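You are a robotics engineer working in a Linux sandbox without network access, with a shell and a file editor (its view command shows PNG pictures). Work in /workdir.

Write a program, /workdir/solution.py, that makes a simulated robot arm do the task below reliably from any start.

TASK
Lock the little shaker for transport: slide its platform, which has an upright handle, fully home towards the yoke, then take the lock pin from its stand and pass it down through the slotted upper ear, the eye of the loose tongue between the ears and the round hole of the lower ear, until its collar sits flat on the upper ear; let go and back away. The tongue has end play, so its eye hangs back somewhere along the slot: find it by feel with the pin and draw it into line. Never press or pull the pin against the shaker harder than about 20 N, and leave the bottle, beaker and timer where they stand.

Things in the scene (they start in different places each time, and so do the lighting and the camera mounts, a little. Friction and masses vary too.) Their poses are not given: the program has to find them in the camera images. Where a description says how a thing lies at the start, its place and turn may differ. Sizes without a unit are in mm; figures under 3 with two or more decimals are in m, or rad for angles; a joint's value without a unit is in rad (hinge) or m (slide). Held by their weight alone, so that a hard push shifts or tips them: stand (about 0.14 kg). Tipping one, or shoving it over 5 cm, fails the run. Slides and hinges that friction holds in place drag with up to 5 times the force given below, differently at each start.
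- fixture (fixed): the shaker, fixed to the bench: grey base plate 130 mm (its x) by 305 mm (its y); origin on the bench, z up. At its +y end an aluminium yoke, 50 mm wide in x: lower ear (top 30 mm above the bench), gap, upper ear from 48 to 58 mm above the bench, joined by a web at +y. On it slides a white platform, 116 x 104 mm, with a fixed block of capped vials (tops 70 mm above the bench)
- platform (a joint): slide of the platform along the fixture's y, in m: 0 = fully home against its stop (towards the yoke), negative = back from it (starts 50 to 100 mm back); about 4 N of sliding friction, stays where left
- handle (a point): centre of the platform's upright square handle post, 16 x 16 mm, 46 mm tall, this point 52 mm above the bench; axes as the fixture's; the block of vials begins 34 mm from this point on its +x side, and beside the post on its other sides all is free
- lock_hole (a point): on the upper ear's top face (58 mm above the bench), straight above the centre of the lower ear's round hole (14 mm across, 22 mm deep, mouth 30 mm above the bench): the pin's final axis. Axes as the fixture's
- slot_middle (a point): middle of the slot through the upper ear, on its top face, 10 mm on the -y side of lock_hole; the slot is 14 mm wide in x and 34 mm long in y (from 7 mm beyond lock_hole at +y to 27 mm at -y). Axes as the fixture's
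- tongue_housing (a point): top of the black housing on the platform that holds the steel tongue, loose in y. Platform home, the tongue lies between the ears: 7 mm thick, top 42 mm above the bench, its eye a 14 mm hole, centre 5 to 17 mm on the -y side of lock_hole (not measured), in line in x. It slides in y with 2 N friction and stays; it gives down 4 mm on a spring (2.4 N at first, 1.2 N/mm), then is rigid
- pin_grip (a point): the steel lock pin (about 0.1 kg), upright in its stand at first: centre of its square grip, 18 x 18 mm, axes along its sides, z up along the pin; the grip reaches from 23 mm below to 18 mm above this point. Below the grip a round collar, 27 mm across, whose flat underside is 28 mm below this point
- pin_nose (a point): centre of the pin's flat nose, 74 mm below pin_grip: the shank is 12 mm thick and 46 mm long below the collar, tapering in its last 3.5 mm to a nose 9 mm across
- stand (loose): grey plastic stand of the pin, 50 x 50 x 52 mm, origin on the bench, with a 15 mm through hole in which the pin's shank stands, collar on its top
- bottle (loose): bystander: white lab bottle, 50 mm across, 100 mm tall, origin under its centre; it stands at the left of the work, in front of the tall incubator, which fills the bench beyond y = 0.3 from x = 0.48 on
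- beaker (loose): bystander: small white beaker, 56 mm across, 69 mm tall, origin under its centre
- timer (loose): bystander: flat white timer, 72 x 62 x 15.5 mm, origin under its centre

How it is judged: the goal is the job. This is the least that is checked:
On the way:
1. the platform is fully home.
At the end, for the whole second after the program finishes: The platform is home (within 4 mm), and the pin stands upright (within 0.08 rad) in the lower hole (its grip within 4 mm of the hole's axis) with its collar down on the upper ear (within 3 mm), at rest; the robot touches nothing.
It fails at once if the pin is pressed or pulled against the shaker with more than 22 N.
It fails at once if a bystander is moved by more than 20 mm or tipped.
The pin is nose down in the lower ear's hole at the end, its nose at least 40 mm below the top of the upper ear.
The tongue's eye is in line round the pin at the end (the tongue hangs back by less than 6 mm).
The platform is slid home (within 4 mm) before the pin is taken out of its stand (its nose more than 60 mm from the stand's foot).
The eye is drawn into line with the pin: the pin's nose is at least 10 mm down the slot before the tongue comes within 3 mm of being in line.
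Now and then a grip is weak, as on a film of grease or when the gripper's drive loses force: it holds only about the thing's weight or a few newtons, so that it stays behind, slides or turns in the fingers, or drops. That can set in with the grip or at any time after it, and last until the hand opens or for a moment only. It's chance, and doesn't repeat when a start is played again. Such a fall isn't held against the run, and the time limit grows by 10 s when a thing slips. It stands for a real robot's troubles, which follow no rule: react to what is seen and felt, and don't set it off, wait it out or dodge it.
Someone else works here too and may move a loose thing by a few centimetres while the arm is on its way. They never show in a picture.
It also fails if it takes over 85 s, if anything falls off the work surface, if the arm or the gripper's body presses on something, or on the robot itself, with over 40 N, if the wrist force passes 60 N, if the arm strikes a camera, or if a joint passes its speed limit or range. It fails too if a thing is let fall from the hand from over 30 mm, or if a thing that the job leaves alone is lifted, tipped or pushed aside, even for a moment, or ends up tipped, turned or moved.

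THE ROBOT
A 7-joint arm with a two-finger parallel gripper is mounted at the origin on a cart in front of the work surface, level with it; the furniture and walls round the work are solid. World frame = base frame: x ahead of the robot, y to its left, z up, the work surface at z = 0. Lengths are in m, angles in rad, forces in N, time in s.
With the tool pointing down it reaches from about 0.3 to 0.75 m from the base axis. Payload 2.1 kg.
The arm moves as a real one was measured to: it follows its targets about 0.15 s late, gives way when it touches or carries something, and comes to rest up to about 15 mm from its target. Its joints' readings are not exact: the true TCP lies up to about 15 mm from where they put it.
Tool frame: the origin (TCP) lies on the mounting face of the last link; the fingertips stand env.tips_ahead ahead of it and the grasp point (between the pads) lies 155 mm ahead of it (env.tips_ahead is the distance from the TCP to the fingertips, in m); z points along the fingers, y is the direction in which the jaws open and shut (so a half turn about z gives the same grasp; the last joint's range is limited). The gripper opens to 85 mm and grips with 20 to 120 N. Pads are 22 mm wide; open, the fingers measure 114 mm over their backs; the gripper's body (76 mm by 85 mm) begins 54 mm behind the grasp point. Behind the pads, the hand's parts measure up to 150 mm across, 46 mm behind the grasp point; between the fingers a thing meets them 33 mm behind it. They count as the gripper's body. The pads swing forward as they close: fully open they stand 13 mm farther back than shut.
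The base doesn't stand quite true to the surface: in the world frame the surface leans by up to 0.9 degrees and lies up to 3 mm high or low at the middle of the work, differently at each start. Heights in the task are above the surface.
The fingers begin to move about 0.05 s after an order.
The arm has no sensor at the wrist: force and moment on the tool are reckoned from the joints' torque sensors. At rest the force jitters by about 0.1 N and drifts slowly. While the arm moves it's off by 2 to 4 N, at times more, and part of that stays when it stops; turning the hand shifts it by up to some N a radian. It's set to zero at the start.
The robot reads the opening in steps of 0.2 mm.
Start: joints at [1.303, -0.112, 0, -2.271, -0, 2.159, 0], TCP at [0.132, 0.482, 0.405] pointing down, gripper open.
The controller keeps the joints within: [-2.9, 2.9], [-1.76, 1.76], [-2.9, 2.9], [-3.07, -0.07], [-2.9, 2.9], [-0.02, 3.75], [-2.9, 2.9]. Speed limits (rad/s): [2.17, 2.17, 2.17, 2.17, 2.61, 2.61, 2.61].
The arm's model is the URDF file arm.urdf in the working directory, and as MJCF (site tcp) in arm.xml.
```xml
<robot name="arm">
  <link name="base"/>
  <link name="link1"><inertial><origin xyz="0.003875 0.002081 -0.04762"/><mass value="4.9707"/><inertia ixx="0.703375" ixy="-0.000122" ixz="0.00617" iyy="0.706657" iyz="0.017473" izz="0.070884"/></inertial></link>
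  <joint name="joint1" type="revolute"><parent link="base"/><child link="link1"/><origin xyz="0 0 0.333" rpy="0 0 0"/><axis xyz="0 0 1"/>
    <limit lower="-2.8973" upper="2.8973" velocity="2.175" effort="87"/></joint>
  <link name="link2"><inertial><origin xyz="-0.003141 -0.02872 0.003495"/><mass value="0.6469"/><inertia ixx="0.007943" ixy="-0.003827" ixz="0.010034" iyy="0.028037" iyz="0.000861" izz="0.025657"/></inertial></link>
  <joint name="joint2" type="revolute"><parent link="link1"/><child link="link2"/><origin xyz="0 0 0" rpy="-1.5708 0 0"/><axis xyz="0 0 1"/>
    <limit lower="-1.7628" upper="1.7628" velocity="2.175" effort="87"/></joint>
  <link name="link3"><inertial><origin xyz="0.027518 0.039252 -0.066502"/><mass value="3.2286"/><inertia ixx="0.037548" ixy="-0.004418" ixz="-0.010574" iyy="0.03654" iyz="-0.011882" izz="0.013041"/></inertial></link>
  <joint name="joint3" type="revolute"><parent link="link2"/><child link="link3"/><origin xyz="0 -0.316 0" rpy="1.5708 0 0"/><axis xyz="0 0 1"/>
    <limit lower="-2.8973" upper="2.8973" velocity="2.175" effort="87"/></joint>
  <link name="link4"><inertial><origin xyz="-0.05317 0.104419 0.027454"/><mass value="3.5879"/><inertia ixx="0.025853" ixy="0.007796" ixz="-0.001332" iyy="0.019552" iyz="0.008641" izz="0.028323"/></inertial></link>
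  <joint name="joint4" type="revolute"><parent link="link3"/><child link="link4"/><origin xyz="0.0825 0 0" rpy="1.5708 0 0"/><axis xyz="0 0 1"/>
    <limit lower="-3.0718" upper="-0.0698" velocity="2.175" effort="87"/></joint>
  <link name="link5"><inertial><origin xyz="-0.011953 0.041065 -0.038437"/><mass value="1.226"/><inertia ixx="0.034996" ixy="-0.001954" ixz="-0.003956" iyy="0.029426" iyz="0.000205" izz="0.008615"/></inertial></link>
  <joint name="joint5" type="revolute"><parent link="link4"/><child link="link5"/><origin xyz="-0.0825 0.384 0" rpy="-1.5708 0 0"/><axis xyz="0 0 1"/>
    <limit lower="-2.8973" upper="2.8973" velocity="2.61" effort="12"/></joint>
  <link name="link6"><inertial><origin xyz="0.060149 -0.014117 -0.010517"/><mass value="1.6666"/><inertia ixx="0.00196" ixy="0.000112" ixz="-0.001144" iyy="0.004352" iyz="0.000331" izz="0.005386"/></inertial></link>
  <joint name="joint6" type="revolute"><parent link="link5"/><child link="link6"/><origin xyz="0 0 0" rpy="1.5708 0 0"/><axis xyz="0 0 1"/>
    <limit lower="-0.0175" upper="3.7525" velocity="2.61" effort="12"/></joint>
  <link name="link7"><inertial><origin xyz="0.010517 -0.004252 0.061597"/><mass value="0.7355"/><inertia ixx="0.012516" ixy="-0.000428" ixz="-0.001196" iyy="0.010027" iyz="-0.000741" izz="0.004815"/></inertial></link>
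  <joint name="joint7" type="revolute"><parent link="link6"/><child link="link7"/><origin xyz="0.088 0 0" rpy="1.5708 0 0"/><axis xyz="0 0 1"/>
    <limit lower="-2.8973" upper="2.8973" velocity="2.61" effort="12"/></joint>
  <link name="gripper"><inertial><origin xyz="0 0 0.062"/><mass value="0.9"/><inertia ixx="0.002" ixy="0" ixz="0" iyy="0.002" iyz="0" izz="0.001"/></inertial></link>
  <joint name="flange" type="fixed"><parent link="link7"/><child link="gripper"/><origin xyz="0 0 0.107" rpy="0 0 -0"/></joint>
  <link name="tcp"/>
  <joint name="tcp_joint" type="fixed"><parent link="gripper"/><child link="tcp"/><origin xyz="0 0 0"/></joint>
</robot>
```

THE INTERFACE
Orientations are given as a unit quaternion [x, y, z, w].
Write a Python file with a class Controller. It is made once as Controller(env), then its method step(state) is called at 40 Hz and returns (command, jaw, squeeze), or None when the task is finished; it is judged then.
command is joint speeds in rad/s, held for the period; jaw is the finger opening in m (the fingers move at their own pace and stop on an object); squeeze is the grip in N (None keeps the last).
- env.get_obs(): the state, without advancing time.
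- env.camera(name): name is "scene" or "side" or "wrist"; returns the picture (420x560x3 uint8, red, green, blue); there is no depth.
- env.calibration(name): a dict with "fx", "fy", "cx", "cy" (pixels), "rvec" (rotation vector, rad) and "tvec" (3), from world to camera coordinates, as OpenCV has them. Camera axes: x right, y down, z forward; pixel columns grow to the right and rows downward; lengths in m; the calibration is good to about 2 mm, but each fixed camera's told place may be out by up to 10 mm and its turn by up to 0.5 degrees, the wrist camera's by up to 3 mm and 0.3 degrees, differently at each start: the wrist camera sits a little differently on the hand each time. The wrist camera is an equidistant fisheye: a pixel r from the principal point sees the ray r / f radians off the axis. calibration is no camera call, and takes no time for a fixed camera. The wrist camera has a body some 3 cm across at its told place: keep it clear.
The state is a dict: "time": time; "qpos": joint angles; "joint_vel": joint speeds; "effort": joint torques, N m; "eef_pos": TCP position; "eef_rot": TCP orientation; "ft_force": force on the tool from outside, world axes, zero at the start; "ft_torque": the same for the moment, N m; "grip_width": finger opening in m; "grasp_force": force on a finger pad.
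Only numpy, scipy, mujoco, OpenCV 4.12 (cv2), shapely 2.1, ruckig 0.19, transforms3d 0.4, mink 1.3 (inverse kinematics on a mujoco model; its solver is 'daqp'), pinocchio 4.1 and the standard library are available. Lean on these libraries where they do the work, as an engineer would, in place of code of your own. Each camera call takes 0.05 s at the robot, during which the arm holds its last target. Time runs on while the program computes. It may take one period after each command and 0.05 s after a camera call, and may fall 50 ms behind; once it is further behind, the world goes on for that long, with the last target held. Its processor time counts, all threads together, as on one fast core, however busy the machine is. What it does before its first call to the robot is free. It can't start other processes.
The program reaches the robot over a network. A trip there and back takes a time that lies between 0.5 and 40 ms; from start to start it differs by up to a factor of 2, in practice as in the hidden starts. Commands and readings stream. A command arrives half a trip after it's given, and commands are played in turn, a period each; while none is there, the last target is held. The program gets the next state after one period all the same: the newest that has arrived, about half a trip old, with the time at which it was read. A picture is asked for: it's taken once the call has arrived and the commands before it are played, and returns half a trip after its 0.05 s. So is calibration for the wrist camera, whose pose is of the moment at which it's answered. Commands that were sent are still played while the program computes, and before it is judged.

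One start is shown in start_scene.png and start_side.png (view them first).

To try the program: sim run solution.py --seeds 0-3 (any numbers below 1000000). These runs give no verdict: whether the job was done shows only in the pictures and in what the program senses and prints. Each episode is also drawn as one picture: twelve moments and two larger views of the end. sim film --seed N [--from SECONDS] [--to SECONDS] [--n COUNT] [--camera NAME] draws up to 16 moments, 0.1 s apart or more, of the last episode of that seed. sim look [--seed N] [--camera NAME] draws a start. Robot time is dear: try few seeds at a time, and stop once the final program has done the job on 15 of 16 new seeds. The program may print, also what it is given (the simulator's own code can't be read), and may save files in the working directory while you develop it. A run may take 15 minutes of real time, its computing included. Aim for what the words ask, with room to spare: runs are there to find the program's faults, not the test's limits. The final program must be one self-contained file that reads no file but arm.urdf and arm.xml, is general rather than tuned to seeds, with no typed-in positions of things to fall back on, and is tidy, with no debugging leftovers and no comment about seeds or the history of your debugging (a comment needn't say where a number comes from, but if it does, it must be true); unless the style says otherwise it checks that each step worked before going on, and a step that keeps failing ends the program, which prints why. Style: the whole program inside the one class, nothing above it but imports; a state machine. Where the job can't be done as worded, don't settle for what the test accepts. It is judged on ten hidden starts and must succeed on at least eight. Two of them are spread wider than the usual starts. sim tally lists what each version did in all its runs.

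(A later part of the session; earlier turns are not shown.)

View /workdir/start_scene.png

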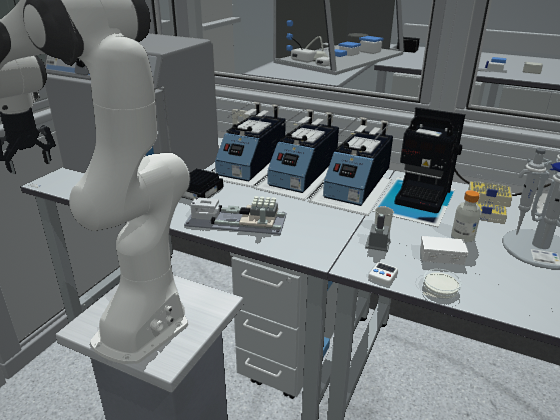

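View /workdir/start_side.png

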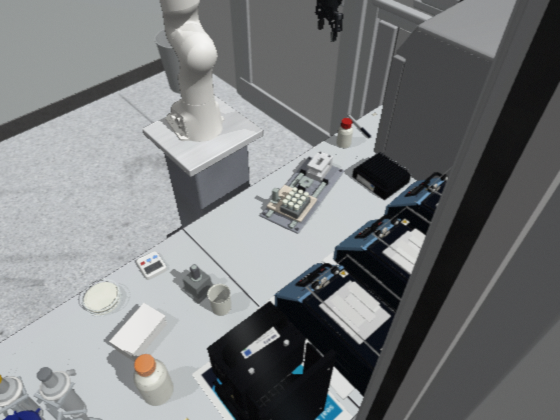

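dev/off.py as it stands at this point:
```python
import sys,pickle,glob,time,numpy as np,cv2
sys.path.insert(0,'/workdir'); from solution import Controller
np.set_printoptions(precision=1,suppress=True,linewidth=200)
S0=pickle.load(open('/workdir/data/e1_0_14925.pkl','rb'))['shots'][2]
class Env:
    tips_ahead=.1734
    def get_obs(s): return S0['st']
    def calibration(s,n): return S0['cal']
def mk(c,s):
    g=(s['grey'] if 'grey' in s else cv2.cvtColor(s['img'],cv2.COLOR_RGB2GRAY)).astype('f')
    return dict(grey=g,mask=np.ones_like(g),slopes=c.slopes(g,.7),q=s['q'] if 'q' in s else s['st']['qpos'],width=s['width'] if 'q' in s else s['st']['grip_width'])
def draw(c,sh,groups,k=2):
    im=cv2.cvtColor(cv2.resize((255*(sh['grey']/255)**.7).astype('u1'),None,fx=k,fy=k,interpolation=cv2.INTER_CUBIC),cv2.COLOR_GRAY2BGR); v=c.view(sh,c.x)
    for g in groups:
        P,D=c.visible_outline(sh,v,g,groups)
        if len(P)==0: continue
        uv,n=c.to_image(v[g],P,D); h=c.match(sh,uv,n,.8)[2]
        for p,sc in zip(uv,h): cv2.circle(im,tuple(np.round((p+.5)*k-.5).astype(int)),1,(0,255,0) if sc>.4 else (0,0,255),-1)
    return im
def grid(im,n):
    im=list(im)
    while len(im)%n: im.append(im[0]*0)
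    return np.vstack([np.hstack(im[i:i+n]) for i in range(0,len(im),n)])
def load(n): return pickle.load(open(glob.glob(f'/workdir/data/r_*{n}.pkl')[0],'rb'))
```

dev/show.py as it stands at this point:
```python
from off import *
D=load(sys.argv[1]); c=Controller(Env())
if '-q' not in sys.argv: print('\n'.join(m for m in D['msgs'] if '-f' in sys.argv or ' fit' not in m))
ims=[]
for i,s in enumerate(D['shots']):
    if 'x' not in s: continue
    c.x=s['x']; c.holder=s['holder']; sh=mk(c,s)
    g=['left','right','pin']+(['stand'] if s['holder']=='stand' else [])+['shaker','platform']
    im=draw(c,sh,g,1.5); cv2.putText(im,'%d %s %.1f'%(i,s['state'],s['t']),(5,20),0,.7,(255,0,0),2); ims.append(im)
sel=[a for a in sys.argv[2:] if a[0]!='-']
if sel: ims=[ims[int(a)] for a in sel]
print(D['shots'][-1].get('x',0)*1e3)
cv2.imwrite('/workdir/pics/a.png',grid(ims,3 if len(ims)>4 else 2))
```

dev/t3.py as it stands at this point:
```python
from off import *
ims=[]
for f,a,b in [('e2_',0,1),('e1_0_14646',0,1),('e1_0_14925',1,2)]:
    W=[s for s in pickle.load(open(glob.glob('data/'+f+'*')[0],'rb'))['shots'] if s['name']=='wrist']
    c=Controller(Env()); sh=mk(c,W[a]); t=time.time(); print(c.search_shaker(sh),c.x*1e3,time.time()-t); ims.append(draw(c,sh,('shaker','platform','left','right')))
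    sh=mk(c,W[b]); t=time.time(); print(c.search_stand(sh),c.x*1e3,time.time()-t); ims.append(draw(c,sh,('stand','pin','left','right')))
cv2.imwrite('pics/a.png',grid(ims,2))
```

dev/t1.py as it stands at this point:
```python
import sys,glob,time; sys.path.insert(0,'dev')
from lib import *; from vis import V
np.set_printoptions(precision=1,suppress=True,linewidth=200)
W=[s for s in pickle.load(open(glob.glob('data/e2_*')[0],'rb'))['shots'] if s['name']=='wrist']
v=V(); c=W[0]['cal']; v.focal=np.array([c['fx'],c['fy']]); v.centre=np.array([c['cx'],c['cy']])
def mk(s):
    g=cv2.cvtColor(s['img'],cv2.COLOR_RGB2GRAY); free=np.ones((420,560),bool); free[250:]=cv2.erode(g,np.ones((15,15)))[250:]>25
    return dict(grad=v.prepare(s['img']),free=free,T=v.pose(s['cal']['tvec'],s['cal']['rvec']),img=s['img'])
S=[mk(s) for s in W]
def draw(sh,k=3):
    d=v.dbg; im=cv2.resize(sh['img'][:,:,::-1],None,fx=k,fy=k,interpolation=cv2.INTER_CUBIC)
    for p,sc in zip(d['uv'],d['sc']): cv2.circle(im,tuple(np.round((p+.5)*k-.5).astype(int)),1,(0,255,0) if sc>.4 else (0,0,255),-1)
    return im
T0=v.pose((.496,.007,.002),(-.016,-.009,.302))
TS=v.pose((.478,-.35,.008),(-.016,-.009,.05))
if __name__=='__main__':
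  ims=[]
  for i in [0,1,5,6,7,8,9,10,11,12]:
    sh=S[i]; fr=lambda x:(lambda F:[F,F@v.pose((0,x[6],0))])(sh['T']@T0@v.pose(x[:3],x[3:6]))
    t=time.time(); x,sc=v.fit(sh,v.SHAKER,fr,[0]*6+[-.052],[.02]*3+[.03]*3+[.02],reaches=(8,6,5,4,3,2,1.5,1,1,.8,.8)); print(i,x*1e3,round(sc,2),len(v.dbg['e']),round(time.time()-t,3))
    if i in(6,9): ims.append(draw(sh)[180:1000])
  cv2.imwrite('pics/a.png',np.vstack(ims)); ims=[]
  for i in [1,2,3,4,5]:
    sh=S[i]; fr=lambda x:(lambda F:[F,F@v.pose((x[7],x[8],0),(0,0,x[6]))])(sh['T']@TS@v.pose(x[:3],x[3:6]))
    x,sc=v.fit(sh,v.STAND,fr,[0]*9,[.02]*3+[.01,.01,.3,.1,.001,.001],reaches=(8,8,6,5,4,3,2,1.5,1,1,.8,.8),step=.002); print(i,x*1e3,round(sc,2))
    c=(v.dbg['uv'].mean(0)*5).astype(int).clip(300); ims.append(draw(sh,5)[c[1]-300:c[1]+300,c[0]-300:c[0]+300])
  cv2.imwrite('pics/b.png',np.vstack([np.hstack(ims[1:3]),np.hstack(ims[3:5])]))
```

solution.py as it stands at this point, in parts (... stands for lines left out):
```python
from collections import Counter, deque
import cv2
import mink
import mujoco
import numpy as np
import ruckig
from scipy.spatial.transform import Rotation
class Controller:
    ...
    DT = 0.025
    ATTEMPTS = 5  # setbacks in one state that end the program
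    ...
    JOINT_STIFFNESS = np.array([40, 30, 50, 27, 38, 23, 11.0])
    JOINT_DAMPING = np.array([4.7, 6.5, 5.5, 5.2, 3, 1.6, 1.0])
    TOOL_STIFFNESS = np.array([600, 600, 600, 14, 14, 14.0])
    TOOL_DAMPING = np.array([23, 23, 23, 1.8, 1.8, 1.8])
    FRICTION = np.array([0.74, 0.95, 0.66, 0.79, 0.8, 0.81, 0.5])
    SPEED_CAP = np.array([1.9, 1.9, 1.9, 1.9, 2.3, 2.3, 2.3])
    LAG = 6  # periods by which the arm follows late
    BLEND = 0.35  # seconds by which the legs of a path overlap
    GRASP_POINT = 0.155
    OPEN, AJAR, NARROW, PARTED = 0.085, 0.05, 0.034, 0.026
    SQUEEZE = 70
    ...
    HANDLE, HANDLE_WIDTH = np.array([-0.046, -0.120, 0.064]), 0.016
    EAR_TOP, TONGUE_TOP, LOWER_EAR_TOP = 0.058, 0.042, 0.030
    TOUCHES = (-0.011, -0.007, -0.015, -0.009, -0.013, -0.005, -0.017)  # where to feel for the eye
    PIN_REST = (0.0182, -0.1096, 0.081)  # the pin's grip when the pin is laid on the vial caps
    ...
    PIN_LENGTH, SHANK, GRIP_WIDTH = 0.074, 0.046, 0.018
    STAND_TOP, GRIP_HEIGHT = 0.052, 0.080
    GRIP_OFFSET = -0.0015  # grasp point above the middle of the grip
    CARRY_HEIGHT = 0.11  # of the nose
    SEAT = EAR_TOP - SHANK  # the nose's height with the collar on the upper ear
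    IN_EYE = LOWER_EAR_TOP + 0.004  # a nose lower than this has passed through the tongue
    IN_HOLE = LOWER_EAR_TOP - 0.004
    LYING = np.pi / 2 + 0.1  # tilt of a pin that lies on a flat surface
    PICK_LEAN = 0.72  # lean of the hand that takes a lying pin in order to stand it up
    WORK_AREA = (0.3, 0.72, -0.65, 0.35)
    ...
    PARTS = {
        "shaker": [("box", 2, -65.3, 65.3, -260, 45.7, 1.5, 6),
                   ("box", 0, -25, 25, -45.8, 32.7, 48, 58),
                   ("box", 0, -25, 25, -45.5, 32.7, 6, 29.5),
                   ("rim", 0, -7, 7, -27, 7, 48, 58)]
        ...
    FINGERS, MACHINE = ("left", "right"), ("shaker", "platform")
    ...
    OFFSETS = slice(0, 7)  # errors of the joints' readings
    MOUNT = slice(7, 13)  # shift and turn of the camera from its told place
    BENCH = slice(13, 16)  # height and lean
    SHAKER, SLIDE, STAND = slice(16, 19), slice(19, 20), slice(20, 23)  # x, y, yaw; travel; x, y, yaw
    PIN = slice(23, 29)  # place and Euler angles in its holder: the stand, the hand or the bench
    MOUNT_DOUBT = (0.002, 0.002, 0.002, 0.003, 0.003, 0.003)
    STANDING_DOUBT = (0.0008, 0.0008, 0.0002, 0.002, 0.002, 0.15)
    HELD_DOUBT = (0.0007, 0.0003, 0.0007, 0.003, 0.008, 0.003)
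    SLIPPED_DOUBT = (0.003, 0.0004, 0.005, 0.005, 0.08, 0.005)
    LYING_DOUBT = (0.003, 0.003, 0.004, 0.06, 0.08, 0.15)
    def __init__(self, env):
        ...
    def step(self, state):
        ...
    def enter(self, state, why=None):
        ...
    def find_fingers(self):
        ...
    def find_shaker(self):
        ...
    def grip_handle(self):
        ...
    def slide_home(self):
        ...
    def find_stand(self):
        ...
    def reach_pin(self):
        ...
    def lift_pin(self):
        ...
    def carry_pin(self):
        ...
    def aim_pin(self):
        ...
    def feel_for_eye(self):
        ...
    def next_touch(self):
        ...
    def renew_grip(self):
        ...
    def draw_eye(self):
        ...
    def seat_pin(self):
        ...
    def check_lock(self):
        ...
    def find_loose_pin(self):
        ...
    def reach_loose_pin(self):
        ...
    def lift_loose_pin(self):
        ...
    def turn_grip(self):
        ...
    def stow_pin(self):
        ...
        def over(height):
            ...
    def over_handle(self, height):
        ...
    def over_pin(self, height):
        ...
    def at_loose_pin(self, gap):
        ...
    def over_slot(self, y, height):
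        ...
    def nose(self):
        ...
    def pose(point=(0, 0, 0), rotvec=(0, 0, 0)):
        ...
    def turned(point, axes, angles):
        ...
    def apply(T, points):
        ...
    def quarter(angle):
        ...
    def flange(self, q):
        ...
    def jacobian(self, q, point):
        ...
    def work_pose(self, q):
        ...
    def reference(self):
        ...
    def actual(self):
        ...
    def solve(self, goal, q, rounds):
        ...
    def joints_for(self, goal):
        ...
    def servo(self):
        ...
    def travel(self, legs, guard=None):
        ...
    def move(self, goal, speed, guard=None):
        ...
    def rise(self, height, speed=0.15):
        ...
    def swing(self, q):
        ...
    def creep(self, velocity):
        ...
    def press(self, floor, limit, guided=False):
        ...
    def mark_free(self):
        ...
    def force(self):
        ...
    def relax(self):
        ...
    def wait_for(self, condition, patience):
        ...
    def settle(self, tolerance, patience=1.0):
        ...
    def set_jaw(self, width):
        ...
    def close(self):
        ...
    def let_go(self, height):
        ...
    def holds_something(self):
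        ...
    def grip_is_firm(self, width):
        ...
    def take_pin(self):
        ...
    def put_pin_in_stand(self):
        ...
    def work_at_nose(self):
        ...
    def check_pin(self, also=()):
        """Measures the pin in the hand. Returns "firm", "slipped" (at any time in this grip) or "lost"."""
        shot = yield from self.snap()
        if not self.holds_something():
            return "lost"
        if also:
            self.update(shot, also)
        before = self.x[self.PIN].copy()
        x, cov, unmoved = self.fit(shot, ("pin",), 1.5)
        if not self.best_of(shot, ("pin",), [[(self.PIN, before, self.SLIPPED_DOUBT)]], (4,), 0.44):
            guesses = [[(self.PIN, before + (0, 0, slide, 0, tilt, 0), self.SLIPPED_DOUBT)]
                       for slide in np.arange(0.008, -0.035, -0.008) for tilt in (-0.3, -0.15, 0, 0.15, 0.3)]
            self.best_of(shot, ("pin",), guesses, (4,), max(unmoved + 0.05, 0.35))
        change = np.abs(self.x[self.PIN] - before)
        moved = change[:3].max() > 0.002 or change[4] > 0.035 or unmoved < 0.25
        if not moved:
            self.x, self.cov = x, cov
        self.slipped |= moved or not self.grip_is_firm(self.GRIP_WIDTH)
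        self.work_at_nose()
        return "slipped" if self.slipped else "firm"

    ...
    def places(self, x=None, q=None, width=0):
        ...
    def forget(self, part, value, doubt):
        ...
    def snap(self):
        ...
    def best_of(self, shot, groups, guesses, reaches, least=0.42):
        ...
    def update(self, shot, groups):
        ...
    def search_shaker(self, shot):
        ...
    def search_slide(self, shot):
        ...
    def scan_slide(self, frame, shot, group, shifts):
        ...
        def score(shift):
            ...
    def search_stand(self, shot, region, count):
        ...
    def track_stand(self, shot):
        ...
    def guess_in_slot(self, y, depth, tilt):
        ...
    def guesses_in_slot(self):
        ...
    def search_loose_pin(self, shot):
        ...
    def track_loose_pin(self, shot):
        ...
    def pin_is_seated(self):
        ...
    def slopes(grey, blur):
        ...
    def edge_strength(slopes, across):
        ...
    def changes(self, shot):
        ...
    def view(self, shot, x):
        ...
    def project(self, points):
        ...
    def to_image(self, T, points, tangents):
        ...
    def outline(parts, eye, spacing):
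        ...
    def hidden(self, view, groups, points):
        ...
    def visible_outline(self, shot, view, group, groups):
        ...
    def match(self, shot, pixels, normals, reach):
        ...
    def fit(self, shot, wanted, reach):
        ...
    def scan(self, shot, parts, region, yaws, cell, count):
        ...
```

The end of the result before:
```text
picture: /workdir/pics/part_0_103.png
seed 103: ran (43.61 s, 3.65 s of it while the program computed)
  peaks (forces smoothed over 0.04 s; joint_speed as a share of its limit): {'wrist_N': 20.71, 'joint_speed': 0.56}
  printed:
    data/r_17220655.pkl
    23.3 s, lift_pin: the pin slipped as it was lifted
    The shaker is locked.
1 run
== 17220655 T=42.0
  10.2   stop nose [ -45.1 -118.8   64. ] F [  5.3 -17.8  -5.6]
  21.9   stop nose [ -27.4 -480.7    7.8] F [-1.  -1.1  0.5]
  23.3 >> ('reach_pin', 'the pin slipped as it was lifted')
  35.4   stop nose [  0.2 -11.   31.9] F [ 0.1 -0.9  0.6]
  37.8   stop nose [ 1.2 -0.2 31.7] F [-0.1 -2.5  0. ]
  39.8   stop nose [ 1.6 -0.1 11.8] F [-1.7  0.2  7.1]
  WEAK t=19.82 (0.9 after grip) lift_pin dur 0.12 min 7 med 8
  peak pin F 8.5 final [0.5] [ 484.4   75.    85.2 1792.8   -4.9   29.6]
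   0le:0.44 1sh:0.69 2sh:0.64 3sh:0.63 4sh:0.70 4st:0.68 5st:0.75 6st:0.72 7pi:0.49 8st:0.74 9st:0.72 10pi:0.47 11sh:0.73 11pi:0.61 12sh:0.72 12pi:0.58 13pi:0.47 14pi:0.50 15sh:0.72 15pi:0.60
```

```bash
cd /workdir && python - <<'E'
import sys; sys.path.insert(0,'dev')
from off import *
D=load('0655'); print('\n'.join(m for m in D['msgs'] if 'fit 7 ' in m or 'fit 10 ' in m or 'fit 6 ' in m)); print(D['shots'][7]['x0'][23:]*1e3, D['shots'][10]['x0'][23:]*1e3)
E
python dev/show.py 0655 7 10
```

View /workdir/pics/part_0_103.png

```text
18.4   fit 6 ('stand', 'pin') 3 0.72 [ 484.    75.   220.7    0.7  559.3 -401.3  -53.7    0.3    0.1    0.    -0.1    0.3  130.3]
18.4   fit 6 ('stand', 'pin') 3 0.46 [ 484.    75.   220.8    0.7  559.3 -401.3  -54.3    0.3    0.1    0.    -0.2    0.3 -533.4]
18.4   fit 6 ('stand', 'pin') 3 0.72 [ 484.    75.   220.7    0.7  559.3 -401.3  -53.9    0.3    0.1    0.    -0.     0.3  146.9]
18.4   fit 6 ('stand', 'pin') 3 0.2 [ 484.5   75.3  221.7    0.7  569.2 -401.4  -53.     1.1    0.     0.    -0.    -0.1  150.4]
18.4   fit 6 ('stand', 'pin') 3 0.12 [ 484.4   75.3  221.7    0.7  569.2 -401.4  -53.8    1.    -0.5    0.    -0.    -0.1 -507.9]
18.4   fit 6 ('stand', 'pin') 3 0.12 [ 484.5   75.3  221.7    0.7  569.3 -401.4  -52.6    0.5    1.1    0.    -0.    -0.1  584.2]
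20.2   fit 7 ('pin',) 1.5 0.29 [ 483.9   74.9  220.7    0.7  559.3 -401.3  -53.6    0.2    0.3    1.5    0.    -3.9   -0.5]
20.2   fit 7 ('pin',) 4 0.49 [ 483.9   74.9  220.9    0.7  559.3 -401.3  -53.5    1.1    0.5   -3.2    5.7  -35.7   -1. ]
27.8   fit 10 ('pin',) 1.5 0.45 [ 483.7   75.   220.7    0.6  559.1 -401.2  -52.8    0.3    0.2    1.4   -0.    -3.9   -0.5]
27.8   fit 10 ('pin',) 4 0.47 [ 483.7   75.   220.7    0.6  559.1 -401.2  -52.7    0.4    0.2    1.5    1.9  -14.8   -1.3]
[ 0.2  0.   1.4  0.  -1.4  0. ] [ 0.3  0.   1.1  0.  -0.8  0. ]
0.2 >> ('find_shaker',)
2.4 >> ('grip_handle',)
7.4 >> ('slide_home',)
10.2   stop nose [ -45.1 -118.8   64. ] F [  5.3 -17.8  -5.6]
12.1 >> ('find_stand',)
13.7 >> ('reach_pin',)
18.4 >> ('lift_pin',)
21.9   stop nose [ -27.4 -480.7    7.8] F [-1.  -1.1  0.5]
23.3 >> ('reach_pin', 'the pin slipped as it was lifted')
26.0 >> ('lift_pin',)
27.8 >> ('carry_pin',)
30.3 >> ('aim_pin',)
33.2 >> ('feel_for_eye',)
35.4   stop nose [  0.2 -11.   31.9] F [ 0.1 -0.9  0.6]
35.8 >> ('draw_eye',)
37.8   stop nose [ 1.2 -0.2 31.7] F [-0.1 -2.5  0. ]
38.0 >> ('seat_pin',)
39.8   stop nose [ 1.6 -0.1 11.8] F [-1.7  0.2  7.1]
40.3 >> ('check_lock',)
42.0 >> ('done',)
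[   8.7   -0.7    1.3   -9.    15.7   -8.1   24.2   -2.2   -0.4   -0.8    2.1   -0.1   -0.7   -1.7   -0.8   -7.1  483.3   75.3  221.3    0.5  559.  -400.8  -52.2  484.4   75.    85.2 1792.8   -4.9
   29.6]
```

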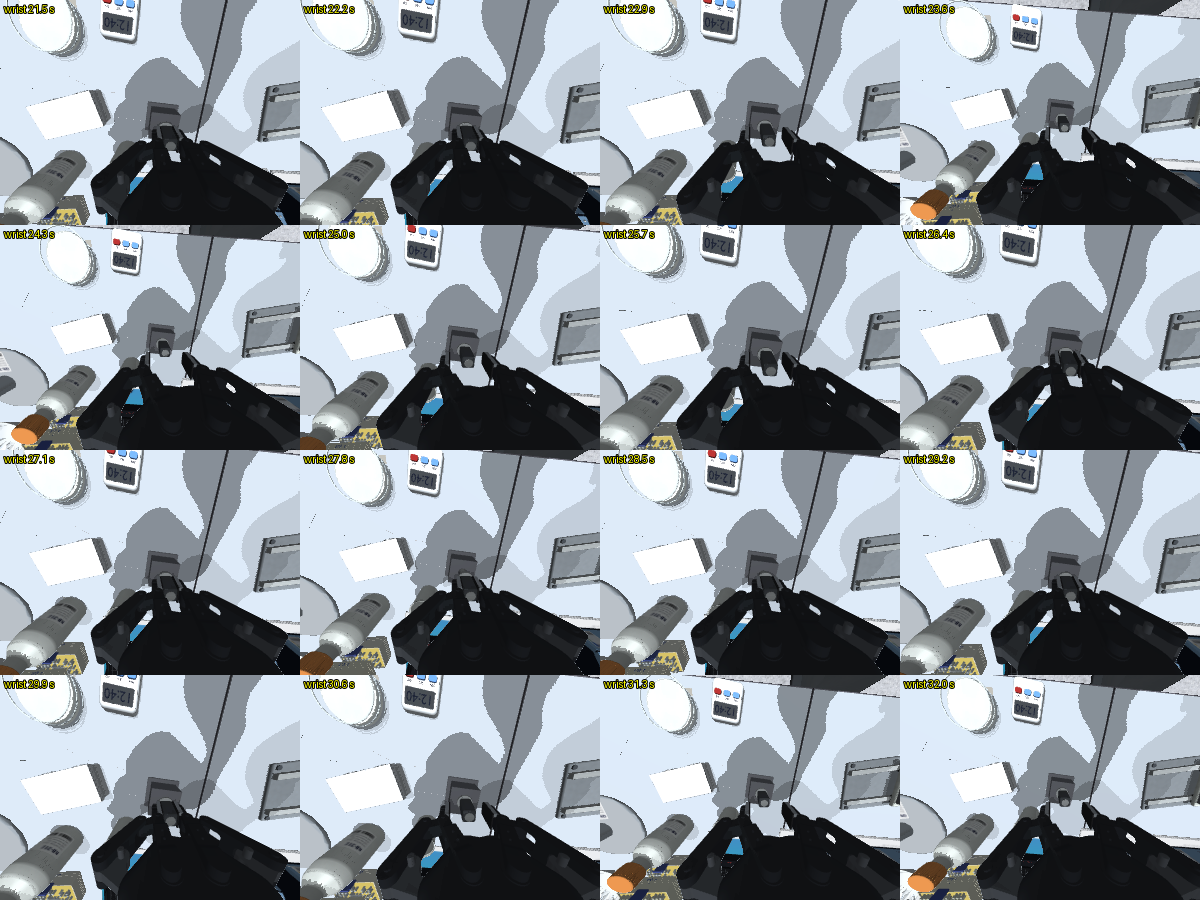

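```bash
cd /workdir && cat > dev/t14.py <<'E'
from off import *
for f in sorted(glob.glob('data/r_*')):
    D=pickle.load(open(f,'rb')); out=[]
    for s in D['shots']:
        if s['state']!='lift_pin' or len(s['x0'])!=29 or s['width']<.008: continue
        c=Controller(Env()); c.x=s['x0'].copy(); c.cov=s['cov0'].copy(); c.holder='hand'; c.jaw=0; shot=mk(c,s)
        b=c.x[23:].copy(); u=c.fit(shot,('pin',),1.5)[2]; c.forget(c.PIN,b,c.SLIPPED_DOUBT); x,_,sc=c.fit(shot,('pin',),4)
        g=min(l['st']['grasp_force'] for l in D['log'] if s['t']-1.0<l['st']['time']<=s['t'])
        print(f[-9:-4],'%.2f %.2f'%(u,sc),(x[23:]-b)*1e3,'minforce %.0f'%g)
E
OMP_NUM_THREADS=1 python dev/t14.py
```

```text
99757 0.52 0.54 [-0.1  0.1 -0.3 -1.2  2.2 -0.8] minforce 70
81030 0.54 0.55 [ 0.3 -0.  -0.   2.  -6.6 -1. ] minforce 70
81173 0.49 0.48 [ -0.1   0.    0.9   0.8 -22.2  -1.2] minforce 70
81627 0.55 0.54 [  0.5   0.1   0.1   4.4 -23.7  -0.4] minforce 29
53794 0.58 0.58 [  0.3  -0.1   0.3   5.5 -17.5   0.3] minforce 27
53794 0.52 0.54 [ 0.5  0.1 -0.5  3.6 -5.6 -0.6] minforce 68
53907 0.52 0.49 [  0.1   0.1   0.4   2.4 -23.1  -1. ] minforce 69
54060 0.49 0.51 [  0.    0.1   0.6   3.3 -20.6  -0.8] minforce 68
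54801 0.20 0.20 [-0.2 -0.1  0.5 -1.1 10.2  0.5] minforce 2
54801 0.49 0.48 [  1.    0.3  -0.5   5.1 -24.3  -0.5] minforce 68
00831 0.54 0.53 [  0.4   0.    0.    3.9 -18.3  -1. ] minforce 68
08032 0.45 0.43 [ -0.    0.1   0.7   2.4 -17.4  -1.1] minforce 68
88063 0.53 0.52 [  0.5   0.2   0.    3.8 -21.9  -0.7] minforce 68
89377 0.57 0.59 [  0.5   0.   -0.3   3.6 -14.4  -1.2] minforce 68
90836 0.49 0.54 [  0.3   0.2  -0.    3.6 -13.   -1.6] minforce 68
91370 0.57 0.61 [-0.1  0.   0.5  2.9 -9.  -0.4] minforce 68
46793 0.54 0.52 [  0.3   0.2   0.5   3.6 -21.5  -0.3] minforce 68
47083 0.54 0.55 [  0.6   0.2  -0.2   4.7 -17.9  -0.6] minforce 68
47292 0.55 0.60 [ 0.3  0.2 -0.3  2.5 -1.2 -1.1] minforce 68
48427 0.49 0.54 [  0.3   0.2  -0.    3.2 -12.1  -1.4] minforce 68
48427 0.42 0.45 [ 0.8 -0.  -0.9  0.8  6.5  0.9] minforce 69
57257 0.53 0.56 [  1.1   0.3  -0.8   5.8 -20.2  -0.5] minforce 68
57257 0.59 0.60 [  0.1  -0.1   0.4   4.1 -12.5  -0. ] minforce 22
57257 0.57 0.58 [  0.1  -0.    0.4   4.6 -18.2  -0.8] minforce 69
57788 0.54 0.51 [  0.    0.1   0.5   3.7 -22.9  -0.5] minforce 68
57788 0.55 0.56 [ -0.3   0.1   1.    1.9 -10.   -0.7] minforce 68
59699 0.48 0.52 [  0.4   0.2  -0.    3.7 -14.3  -1.4] minforce 68
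59699 0.46 0.53 [-0.   0.1  0.6  1.5 -3.9 -1. ] minforce 68
59810 0.55 0.59 [  0.2   0.2   0.2   4.6 -13.5  -1. ] minforce 68
07053 0.47 0.47 [ 0.3  0.1 -0.2  3.2 -8.3 -0.8] minforce 68
07564 0.53 0.57 [ -0.2   0.    0.6   3.  -12.5  -0.9] minforce 68
07616 0.43 0.45 [  0.9   0.3  -0.4   3.9 -19.9  -1.4] minforce 68
08778 0.52 0.51 [  0.3   0.1  -0.    2.5 -10.8  -0.4] minforce 69
83149 0.48 0.49 [  0.7   0.1  -0.4   3.4 -10.4   0. ] minforce 30
83149 0.47 0.47 [ 0.7  0.2 -0.6  4.  -9.3 -0.7] minforce 69
83916 0.51 0.47 [  0.2   0.2   0.1   4.5 -17.8  -0.5] minforce 68
83944 0.50 0.52 [  0.7   0.3  -0.3   5.  -20.7  -1.6] minforce 68
83944 0.53 0.52 [  0.2   0.1   0.2   5.2 -18.8  -1.5] minforce 68
84062 0.57 0.57 [  1.1   0.2  -0.5   6.1 -23.   -0.9] minforce 68
84062 0.54 0.57 [  0.2   0.1   0.2   4.4 -12.7  -0.9] minforce 68
44349 0.55 0.56 [  0.2   0.    0.2   1.9 -13.5  -0.6] minforce 68
44981 0.58 0.60 [ -0.2  -0.    0.6   4.3 -13.7  -0.6] minforce 68
45298 0.57 0.55 [-0.   0.   0.6 -0.5 -3.2  0.1] minforce 69
45339 0.56 0.59 [ 0.3  0.1 -0.4  1.9 -0.1 -1. ] minforce 68
52861 0.56 0.57 [  0.    0.    0.4   3.5 -14.1  -0.9] minforce 68
53052 0.58 0.56 [  0.1   0.1   0.1   5.4 -13.8  -0.6] minforce 68
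53654 0.54 0.51 [  0.5   0.3   0.3   6.  -30.8  -1.2] minforce 69
54123 0.55 0.54 [  0.   -0.    0.5   2.9 -15.2  -1.2] minforce 69
20655 0.29 0.49 [  0.9   0.5  -4.5   5.7 -34.6  -1. ] minforce 7
20655 0.45 0.47 [  0.1   0.2   0.4   1.9 -14.2  -1.3] minforce 69
```

```bash
cd /workdir && sed -i 's/change\[4\] > 0.035/change[4] > 0.05/' solution.py && md5sum solution.py && sim run solution.py --seeds 200-203 && sim run solution.py --seeds 204-207
```

```text
99ff2abc61cdb43bdaea247420395475  solution.py
seed 200: ran (36.1 s, 3.32 s of it while the program computed)
  peaks (forces smoothed over 0.04 s; joint_speed as a share of its limit): {'wrist_N': 15.2, 'joint_speed': 0.56}
  printed:
    The shaker is locked.
seed 201: ran (36.38 s, 3.25 s of it while the program computed)
  peaks (forces smoothed over 0.04 s; joint_speed as a share of its limit): {'wrist_N': 18.39, 'joint_speed': 0.56}
  printed:
    The shaker is locked.
seed 202: ran (43.53 s, 3.63 s of it while the program computed)
  peaks (forces smoothed over 0.04 s; joint_speed as a share of its limit): {'wrist_N': 11.63, 'joint_speed': 0.56}
  printed:
    23.6 s, lift_pin: the pin slipped as it was lifted
    The shaker is locked.
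seed 203: ran (35.63 s, 3.31 s of it while the program computed)
  peaks (forces smoothed over 0.04 s; joint_speed as a share of its limit): {'wrist_N': 12.97, 'joint_speed': 0.56}
  printed:
    The shaker is locked.
seed 200 drawn, picture: /workdir/pics/film_52_200.png
seed 201 drawn, picture: /workdir/pics/film_52_201.png
seed 202 drawn, picture: /workdir/pics/film_52_202.png
seed 203 drawn, picture: /workdir/pics/film_52_203.png
4 run
seed 204: ran (39.2 s, 3.12 s of it while the program computed)
  peaks (forces smoothed over 0.04 s; joint_speed as a share of its limit): {'wrist_N': 20.21, 'joint_speed': 0.56}
  printed:
    The shaker is locked.
seed 205: ran (38.41 s, 3.23 s of it while the program computed)
  peaks (forces smoothed over 0.04 s; joint_speed as a share of its limit): {'wrist_N': 20.15, 'joint_speed': 0.56}
  printed:
    The shaker is locked.
seed 206: ran (40.43 s, 3.38 s of it while the program computed)
  peaks (forces smoothed over 0.04 s; joint_speed as a share of its limit): {'wrist_N': 19.92, 'joint_speed': 0.56}
  printed:
    The shaker is locked.
seed 207: ran (35.32 s, 2.98 s of it while the program computed)
  peaks (forces smoothed over 0.04 s; joint_speed as a share of its limit): {'wrist_N': 17.82, 'joint_speed': 0.58}
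  printed:
    The shaker is locked.
seed 204 drawn, picture: /workdir/pics/film_56_204.png
seed 205 drawn, picture: /workdir/pics/film_56_205.png
seed 206 drawn, picture: /workdir/pics/film_56_206.png
seed 207 drawn, picture: /workdir/pics/film_56_207.png
4 run
```

```bash
cd /workdir && sim run solution.py --seeds 208-211 && sim run solution.py --seeds 212-215; python - <<'E'
import cv2,glob,numpy as np
ims=[]
for s in range(200,216):
    im=cv2.imread(glob.glob(f'pics/film_*_{s}.png')[0])[675:]
    a=im[:,:600][110:330,90:420]; a=(255*(a/255)**.7).astype('u1'); a=cv2.resize(a,None,fx=1.5,fy=1.5,interpolation=cv2.INTER_CUBIC); cv2.putText(a,str(s),(5,22),0,.8,(0,0,255),2); ims.append(a)
cv2.imwrite('pics/a.png',np.vstack([np.hstack(ims[i:i+4]) for i in range(0,16,4)]))
ims=[]
for s in range(200,216):
    im=cv2.imread(glob.glob(f'pics/film_*_{s}.png')[0])[675:]
    a=im[:,600:][80:380,100:450].copy(); a=cv2.resize(a,None,fx=1.4,fy=1.4,interpolation=cv2.INTER_CUBIC); cv2.putText(a,str(s),(5,22),0,.8,(0,0,255),2); ims.append(a)
cv2.imwrite('pics/b.png',np.vstack([np.hstack(ims[i:i+4]) for i in range(0,16,4)]))
E
sim tally
```

View /workdir/pics/a.png

View /workdir/pics/b.png

```text
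seed 208: ran (37.94 s, 3.21 s of it while the program computed)
  peaks (forces smoothed over 0.04 s; joint_speed as a share of its limit): {'wrist_N': 16.21, 'joint_speed': 0.56}
  printed:
    The shaker is locked.
seed 209: ran (46.23 s, 3.67 s of it while the program computed)
  peaks (forces smoothed over 0.04 s; joint_speed as a share of its limit): {'wrist_N': 20.87, 'joint_speed': 0.56}
  printed:
    23.0 s, lift_pin: the pin slipped as it was lifted
    The shaker is locked.
seed 210: ran (40.25 s, 3.48 s of it while the program computed)
  peaks (forces smoothed over 0.04 s; joint_speed as a share of its limit): {'wrist_N': 13.83, 'joint_speed': 0.63}
  printed:
    The shaker is locked.
seed 211: ran (49.86 s, 4.12 s of it while the program computed)
  peaks (forces smoothed over 0.04 s; joint_speed as a share of its limit): {'wrist_N': 15.5, 'joint_speed': 0.56}
  printed:
    21.9 s, lift_pin: the pin slipped as it was lifted
    The shaker is locked.
seed 208 drawn, picture: /workdir/pics/film_60_208.png
seed 209 drawn, picture: /workdir/pics/film_60_209.png
seed 210 drawn, picture: /workdir/pics/film_60_210.png
seed 211 drawn, picture: /workdir/pics/film_60_211.png
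4 run
seed 212: ran (44.8 s, 3.47 s of it while the program computed)
  peaks (forces smoothed over 0.04 s; joint_speed as a share of its limit): {'wrist_N': 21.25, 'joint_speed': 0.61}
  printed:
    The shaker is locked.
seed 213: ran (35.43 s, 3.17 s of it while the program computed)
  peaks (forces smoothed over 0.04 s; joint_speed as a share of its limit): {'wrist_N': 18.76, 'joint_speed': 0.56}
  printed:
    The shaker is locked.
seed 214: ran (35.28 s, 3.21 s of it while the program computed)
  peaks (forces smoothed over 0.04 s; joint_speed as a share of its limit): {'wrist_N': 16.51, 'joint_speed': 0.57}
  printed:
    The shaker is locked.
seed 215: ran (43.98 s, 3.33 s of it while the program computed)
  peaks (forces smoothed over 0.04 s; joint_speed as a share of its limit): {'wrist_N': 19.62, 'joint_speed': 0.56}
  printed:
    The shaker is locked.
seed 212 drawn, picture: /workdir/pics/film_64_212.png
seed 213 drawn, picture: /workdir/pics/film_64_213.png
seed 214 drawn, picture: /workdir/pics/film_64_214.png
seed 215 drawn, picture: /workdir/pics/film_64_215.png
4 run
versions 1-4: 6 runs
version 5, dev/d.py: 3 runs, on seeds 0,2-3; peak wrist force 19 N, highest fall 0 mm, largest shift of a thing to be left alone 0 mm
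version 6, dev/d.py: 6 runs, on seeds 4-9; peak wrist force 21 N, highest fall 0 mm, largest shift of a thing to be left alone 0 mm
version 7, dev/d.py: 4 runs, on seeds 10-13; peak wrist force 20 N, highest fall 50 mm, largest shift of a thing to be left alone 0 mm
version 8, dev/d.py: 4 runs, on seeds 10-13; peak wrist force 30 N, highest fall 73 mm, largest shift of a thing to be left alone 2 mm
version 9, dev/d.py: 4 runs, on seeds 10-13; peak wrist force 21 N, highest fall 60 mm, largest shift of a thing to be left alone 15 mm
version 10, dev/d.py: 4 runs, on seeds 14-17; peak wrist force 20 N, highest fall 0 mm, largest shift of a thing to be left alone 0 mm
version 11, dev/d.py: 4 runs, on seeds 18-21; peak wrist force 20 N, highest fall 79 mm, largest shift of a thing to be left alone 0 mm
version 12, dev/d.py: 4 runs, on seeds 22-25; peak wrist force 20 N, highest fall 20 mm, largest shift of a thing to be left alone 0 mm
version 13, dev/d.py: 4 runs, on seeds 26-29; peak wrist force 21 N, highest fall 0 mm, largest shift of a thing to be left alone 0 mm
version 14, solution.py: 4 runs, on seeds 100-103; peak wrist force 21 N, highest fall 0 mm, largest shift of a thing to be left alone 0 mm
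version 15, dev/d.py: 1 runs, on seeds 103; peak wrist force 21 N, highest fall 0 mm, largest shift of a thing to be left alone 0 mm
version 16, solution.py as it stands: 16 runs, on seeds 200-215; peak wrist force 21 N, highest fall 0 mm, largest shift of a thing to be left alone 0 mm
```

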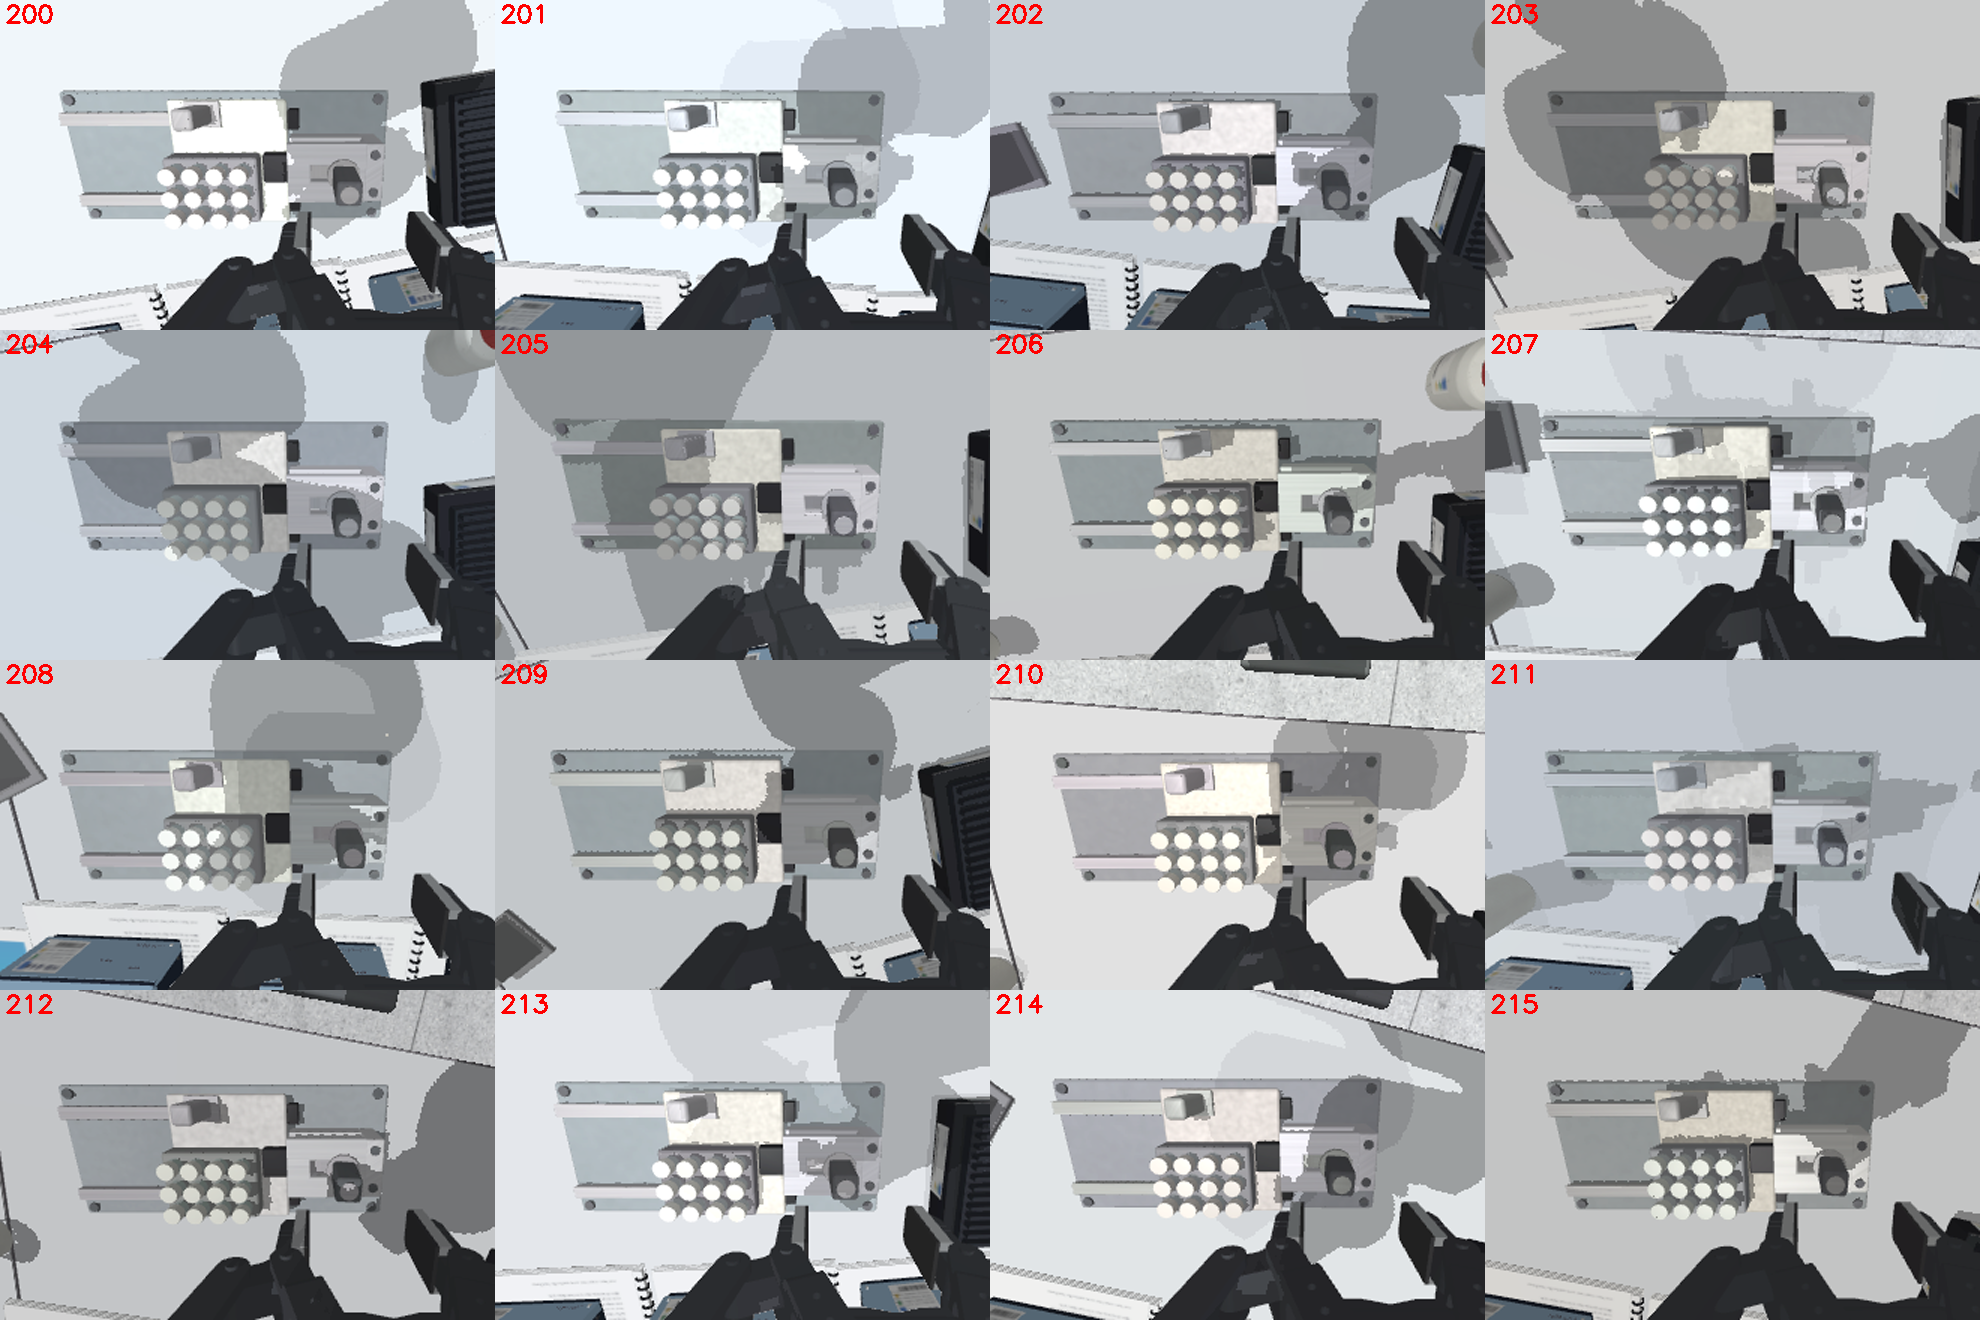

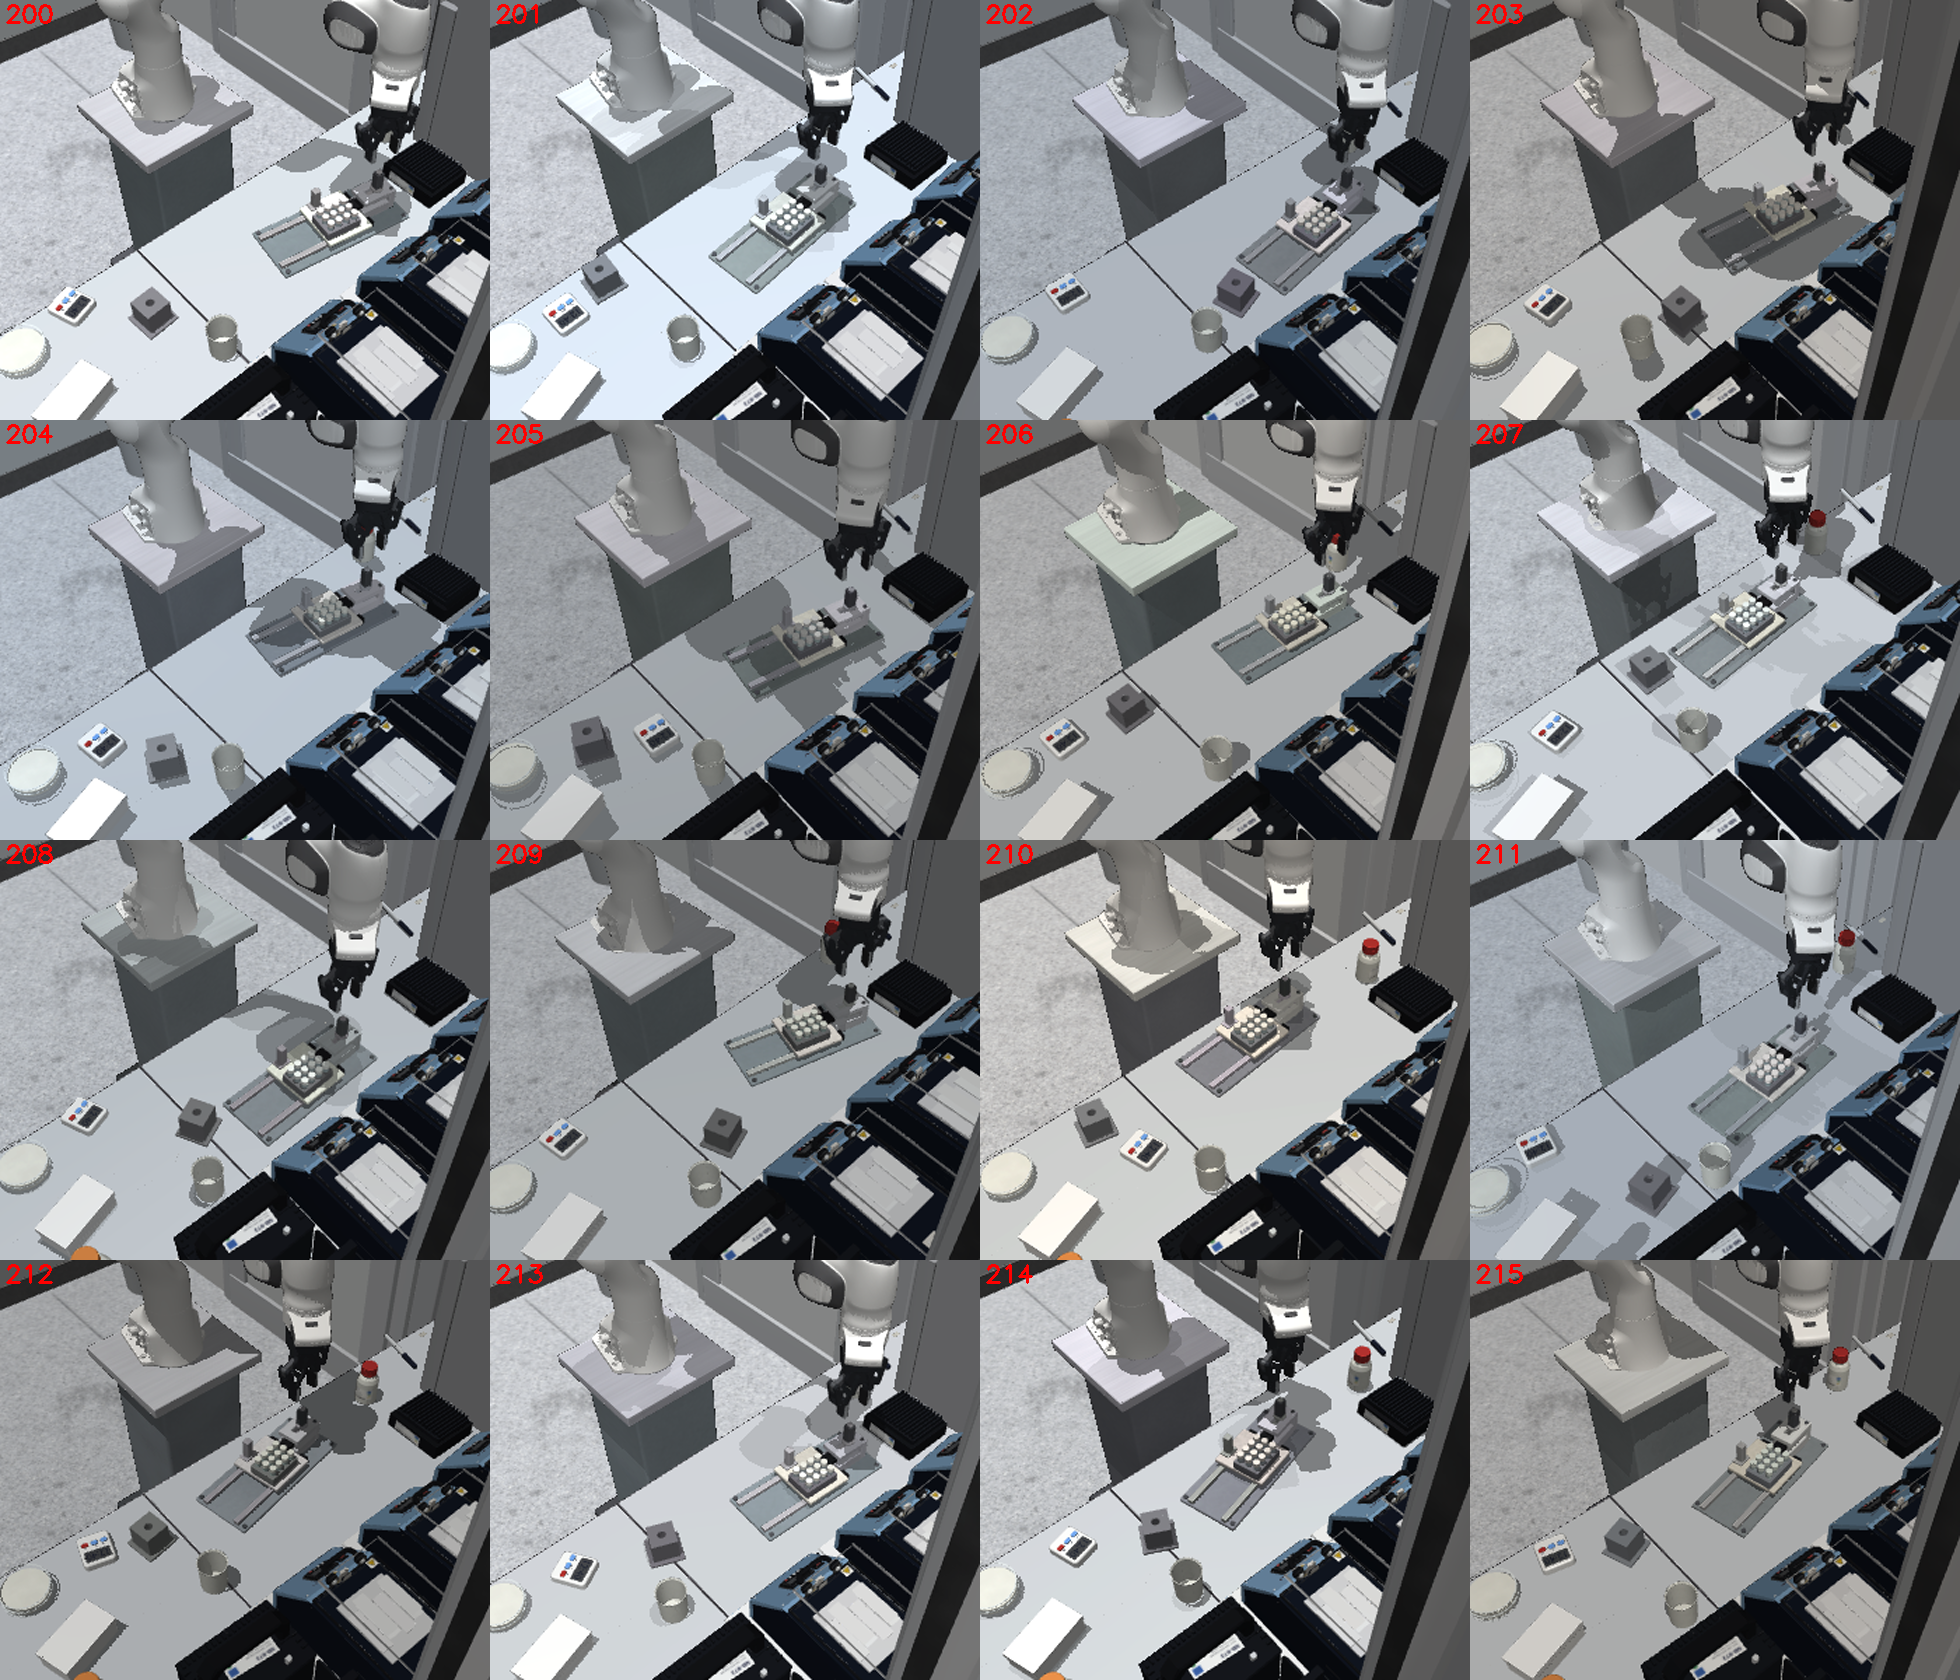

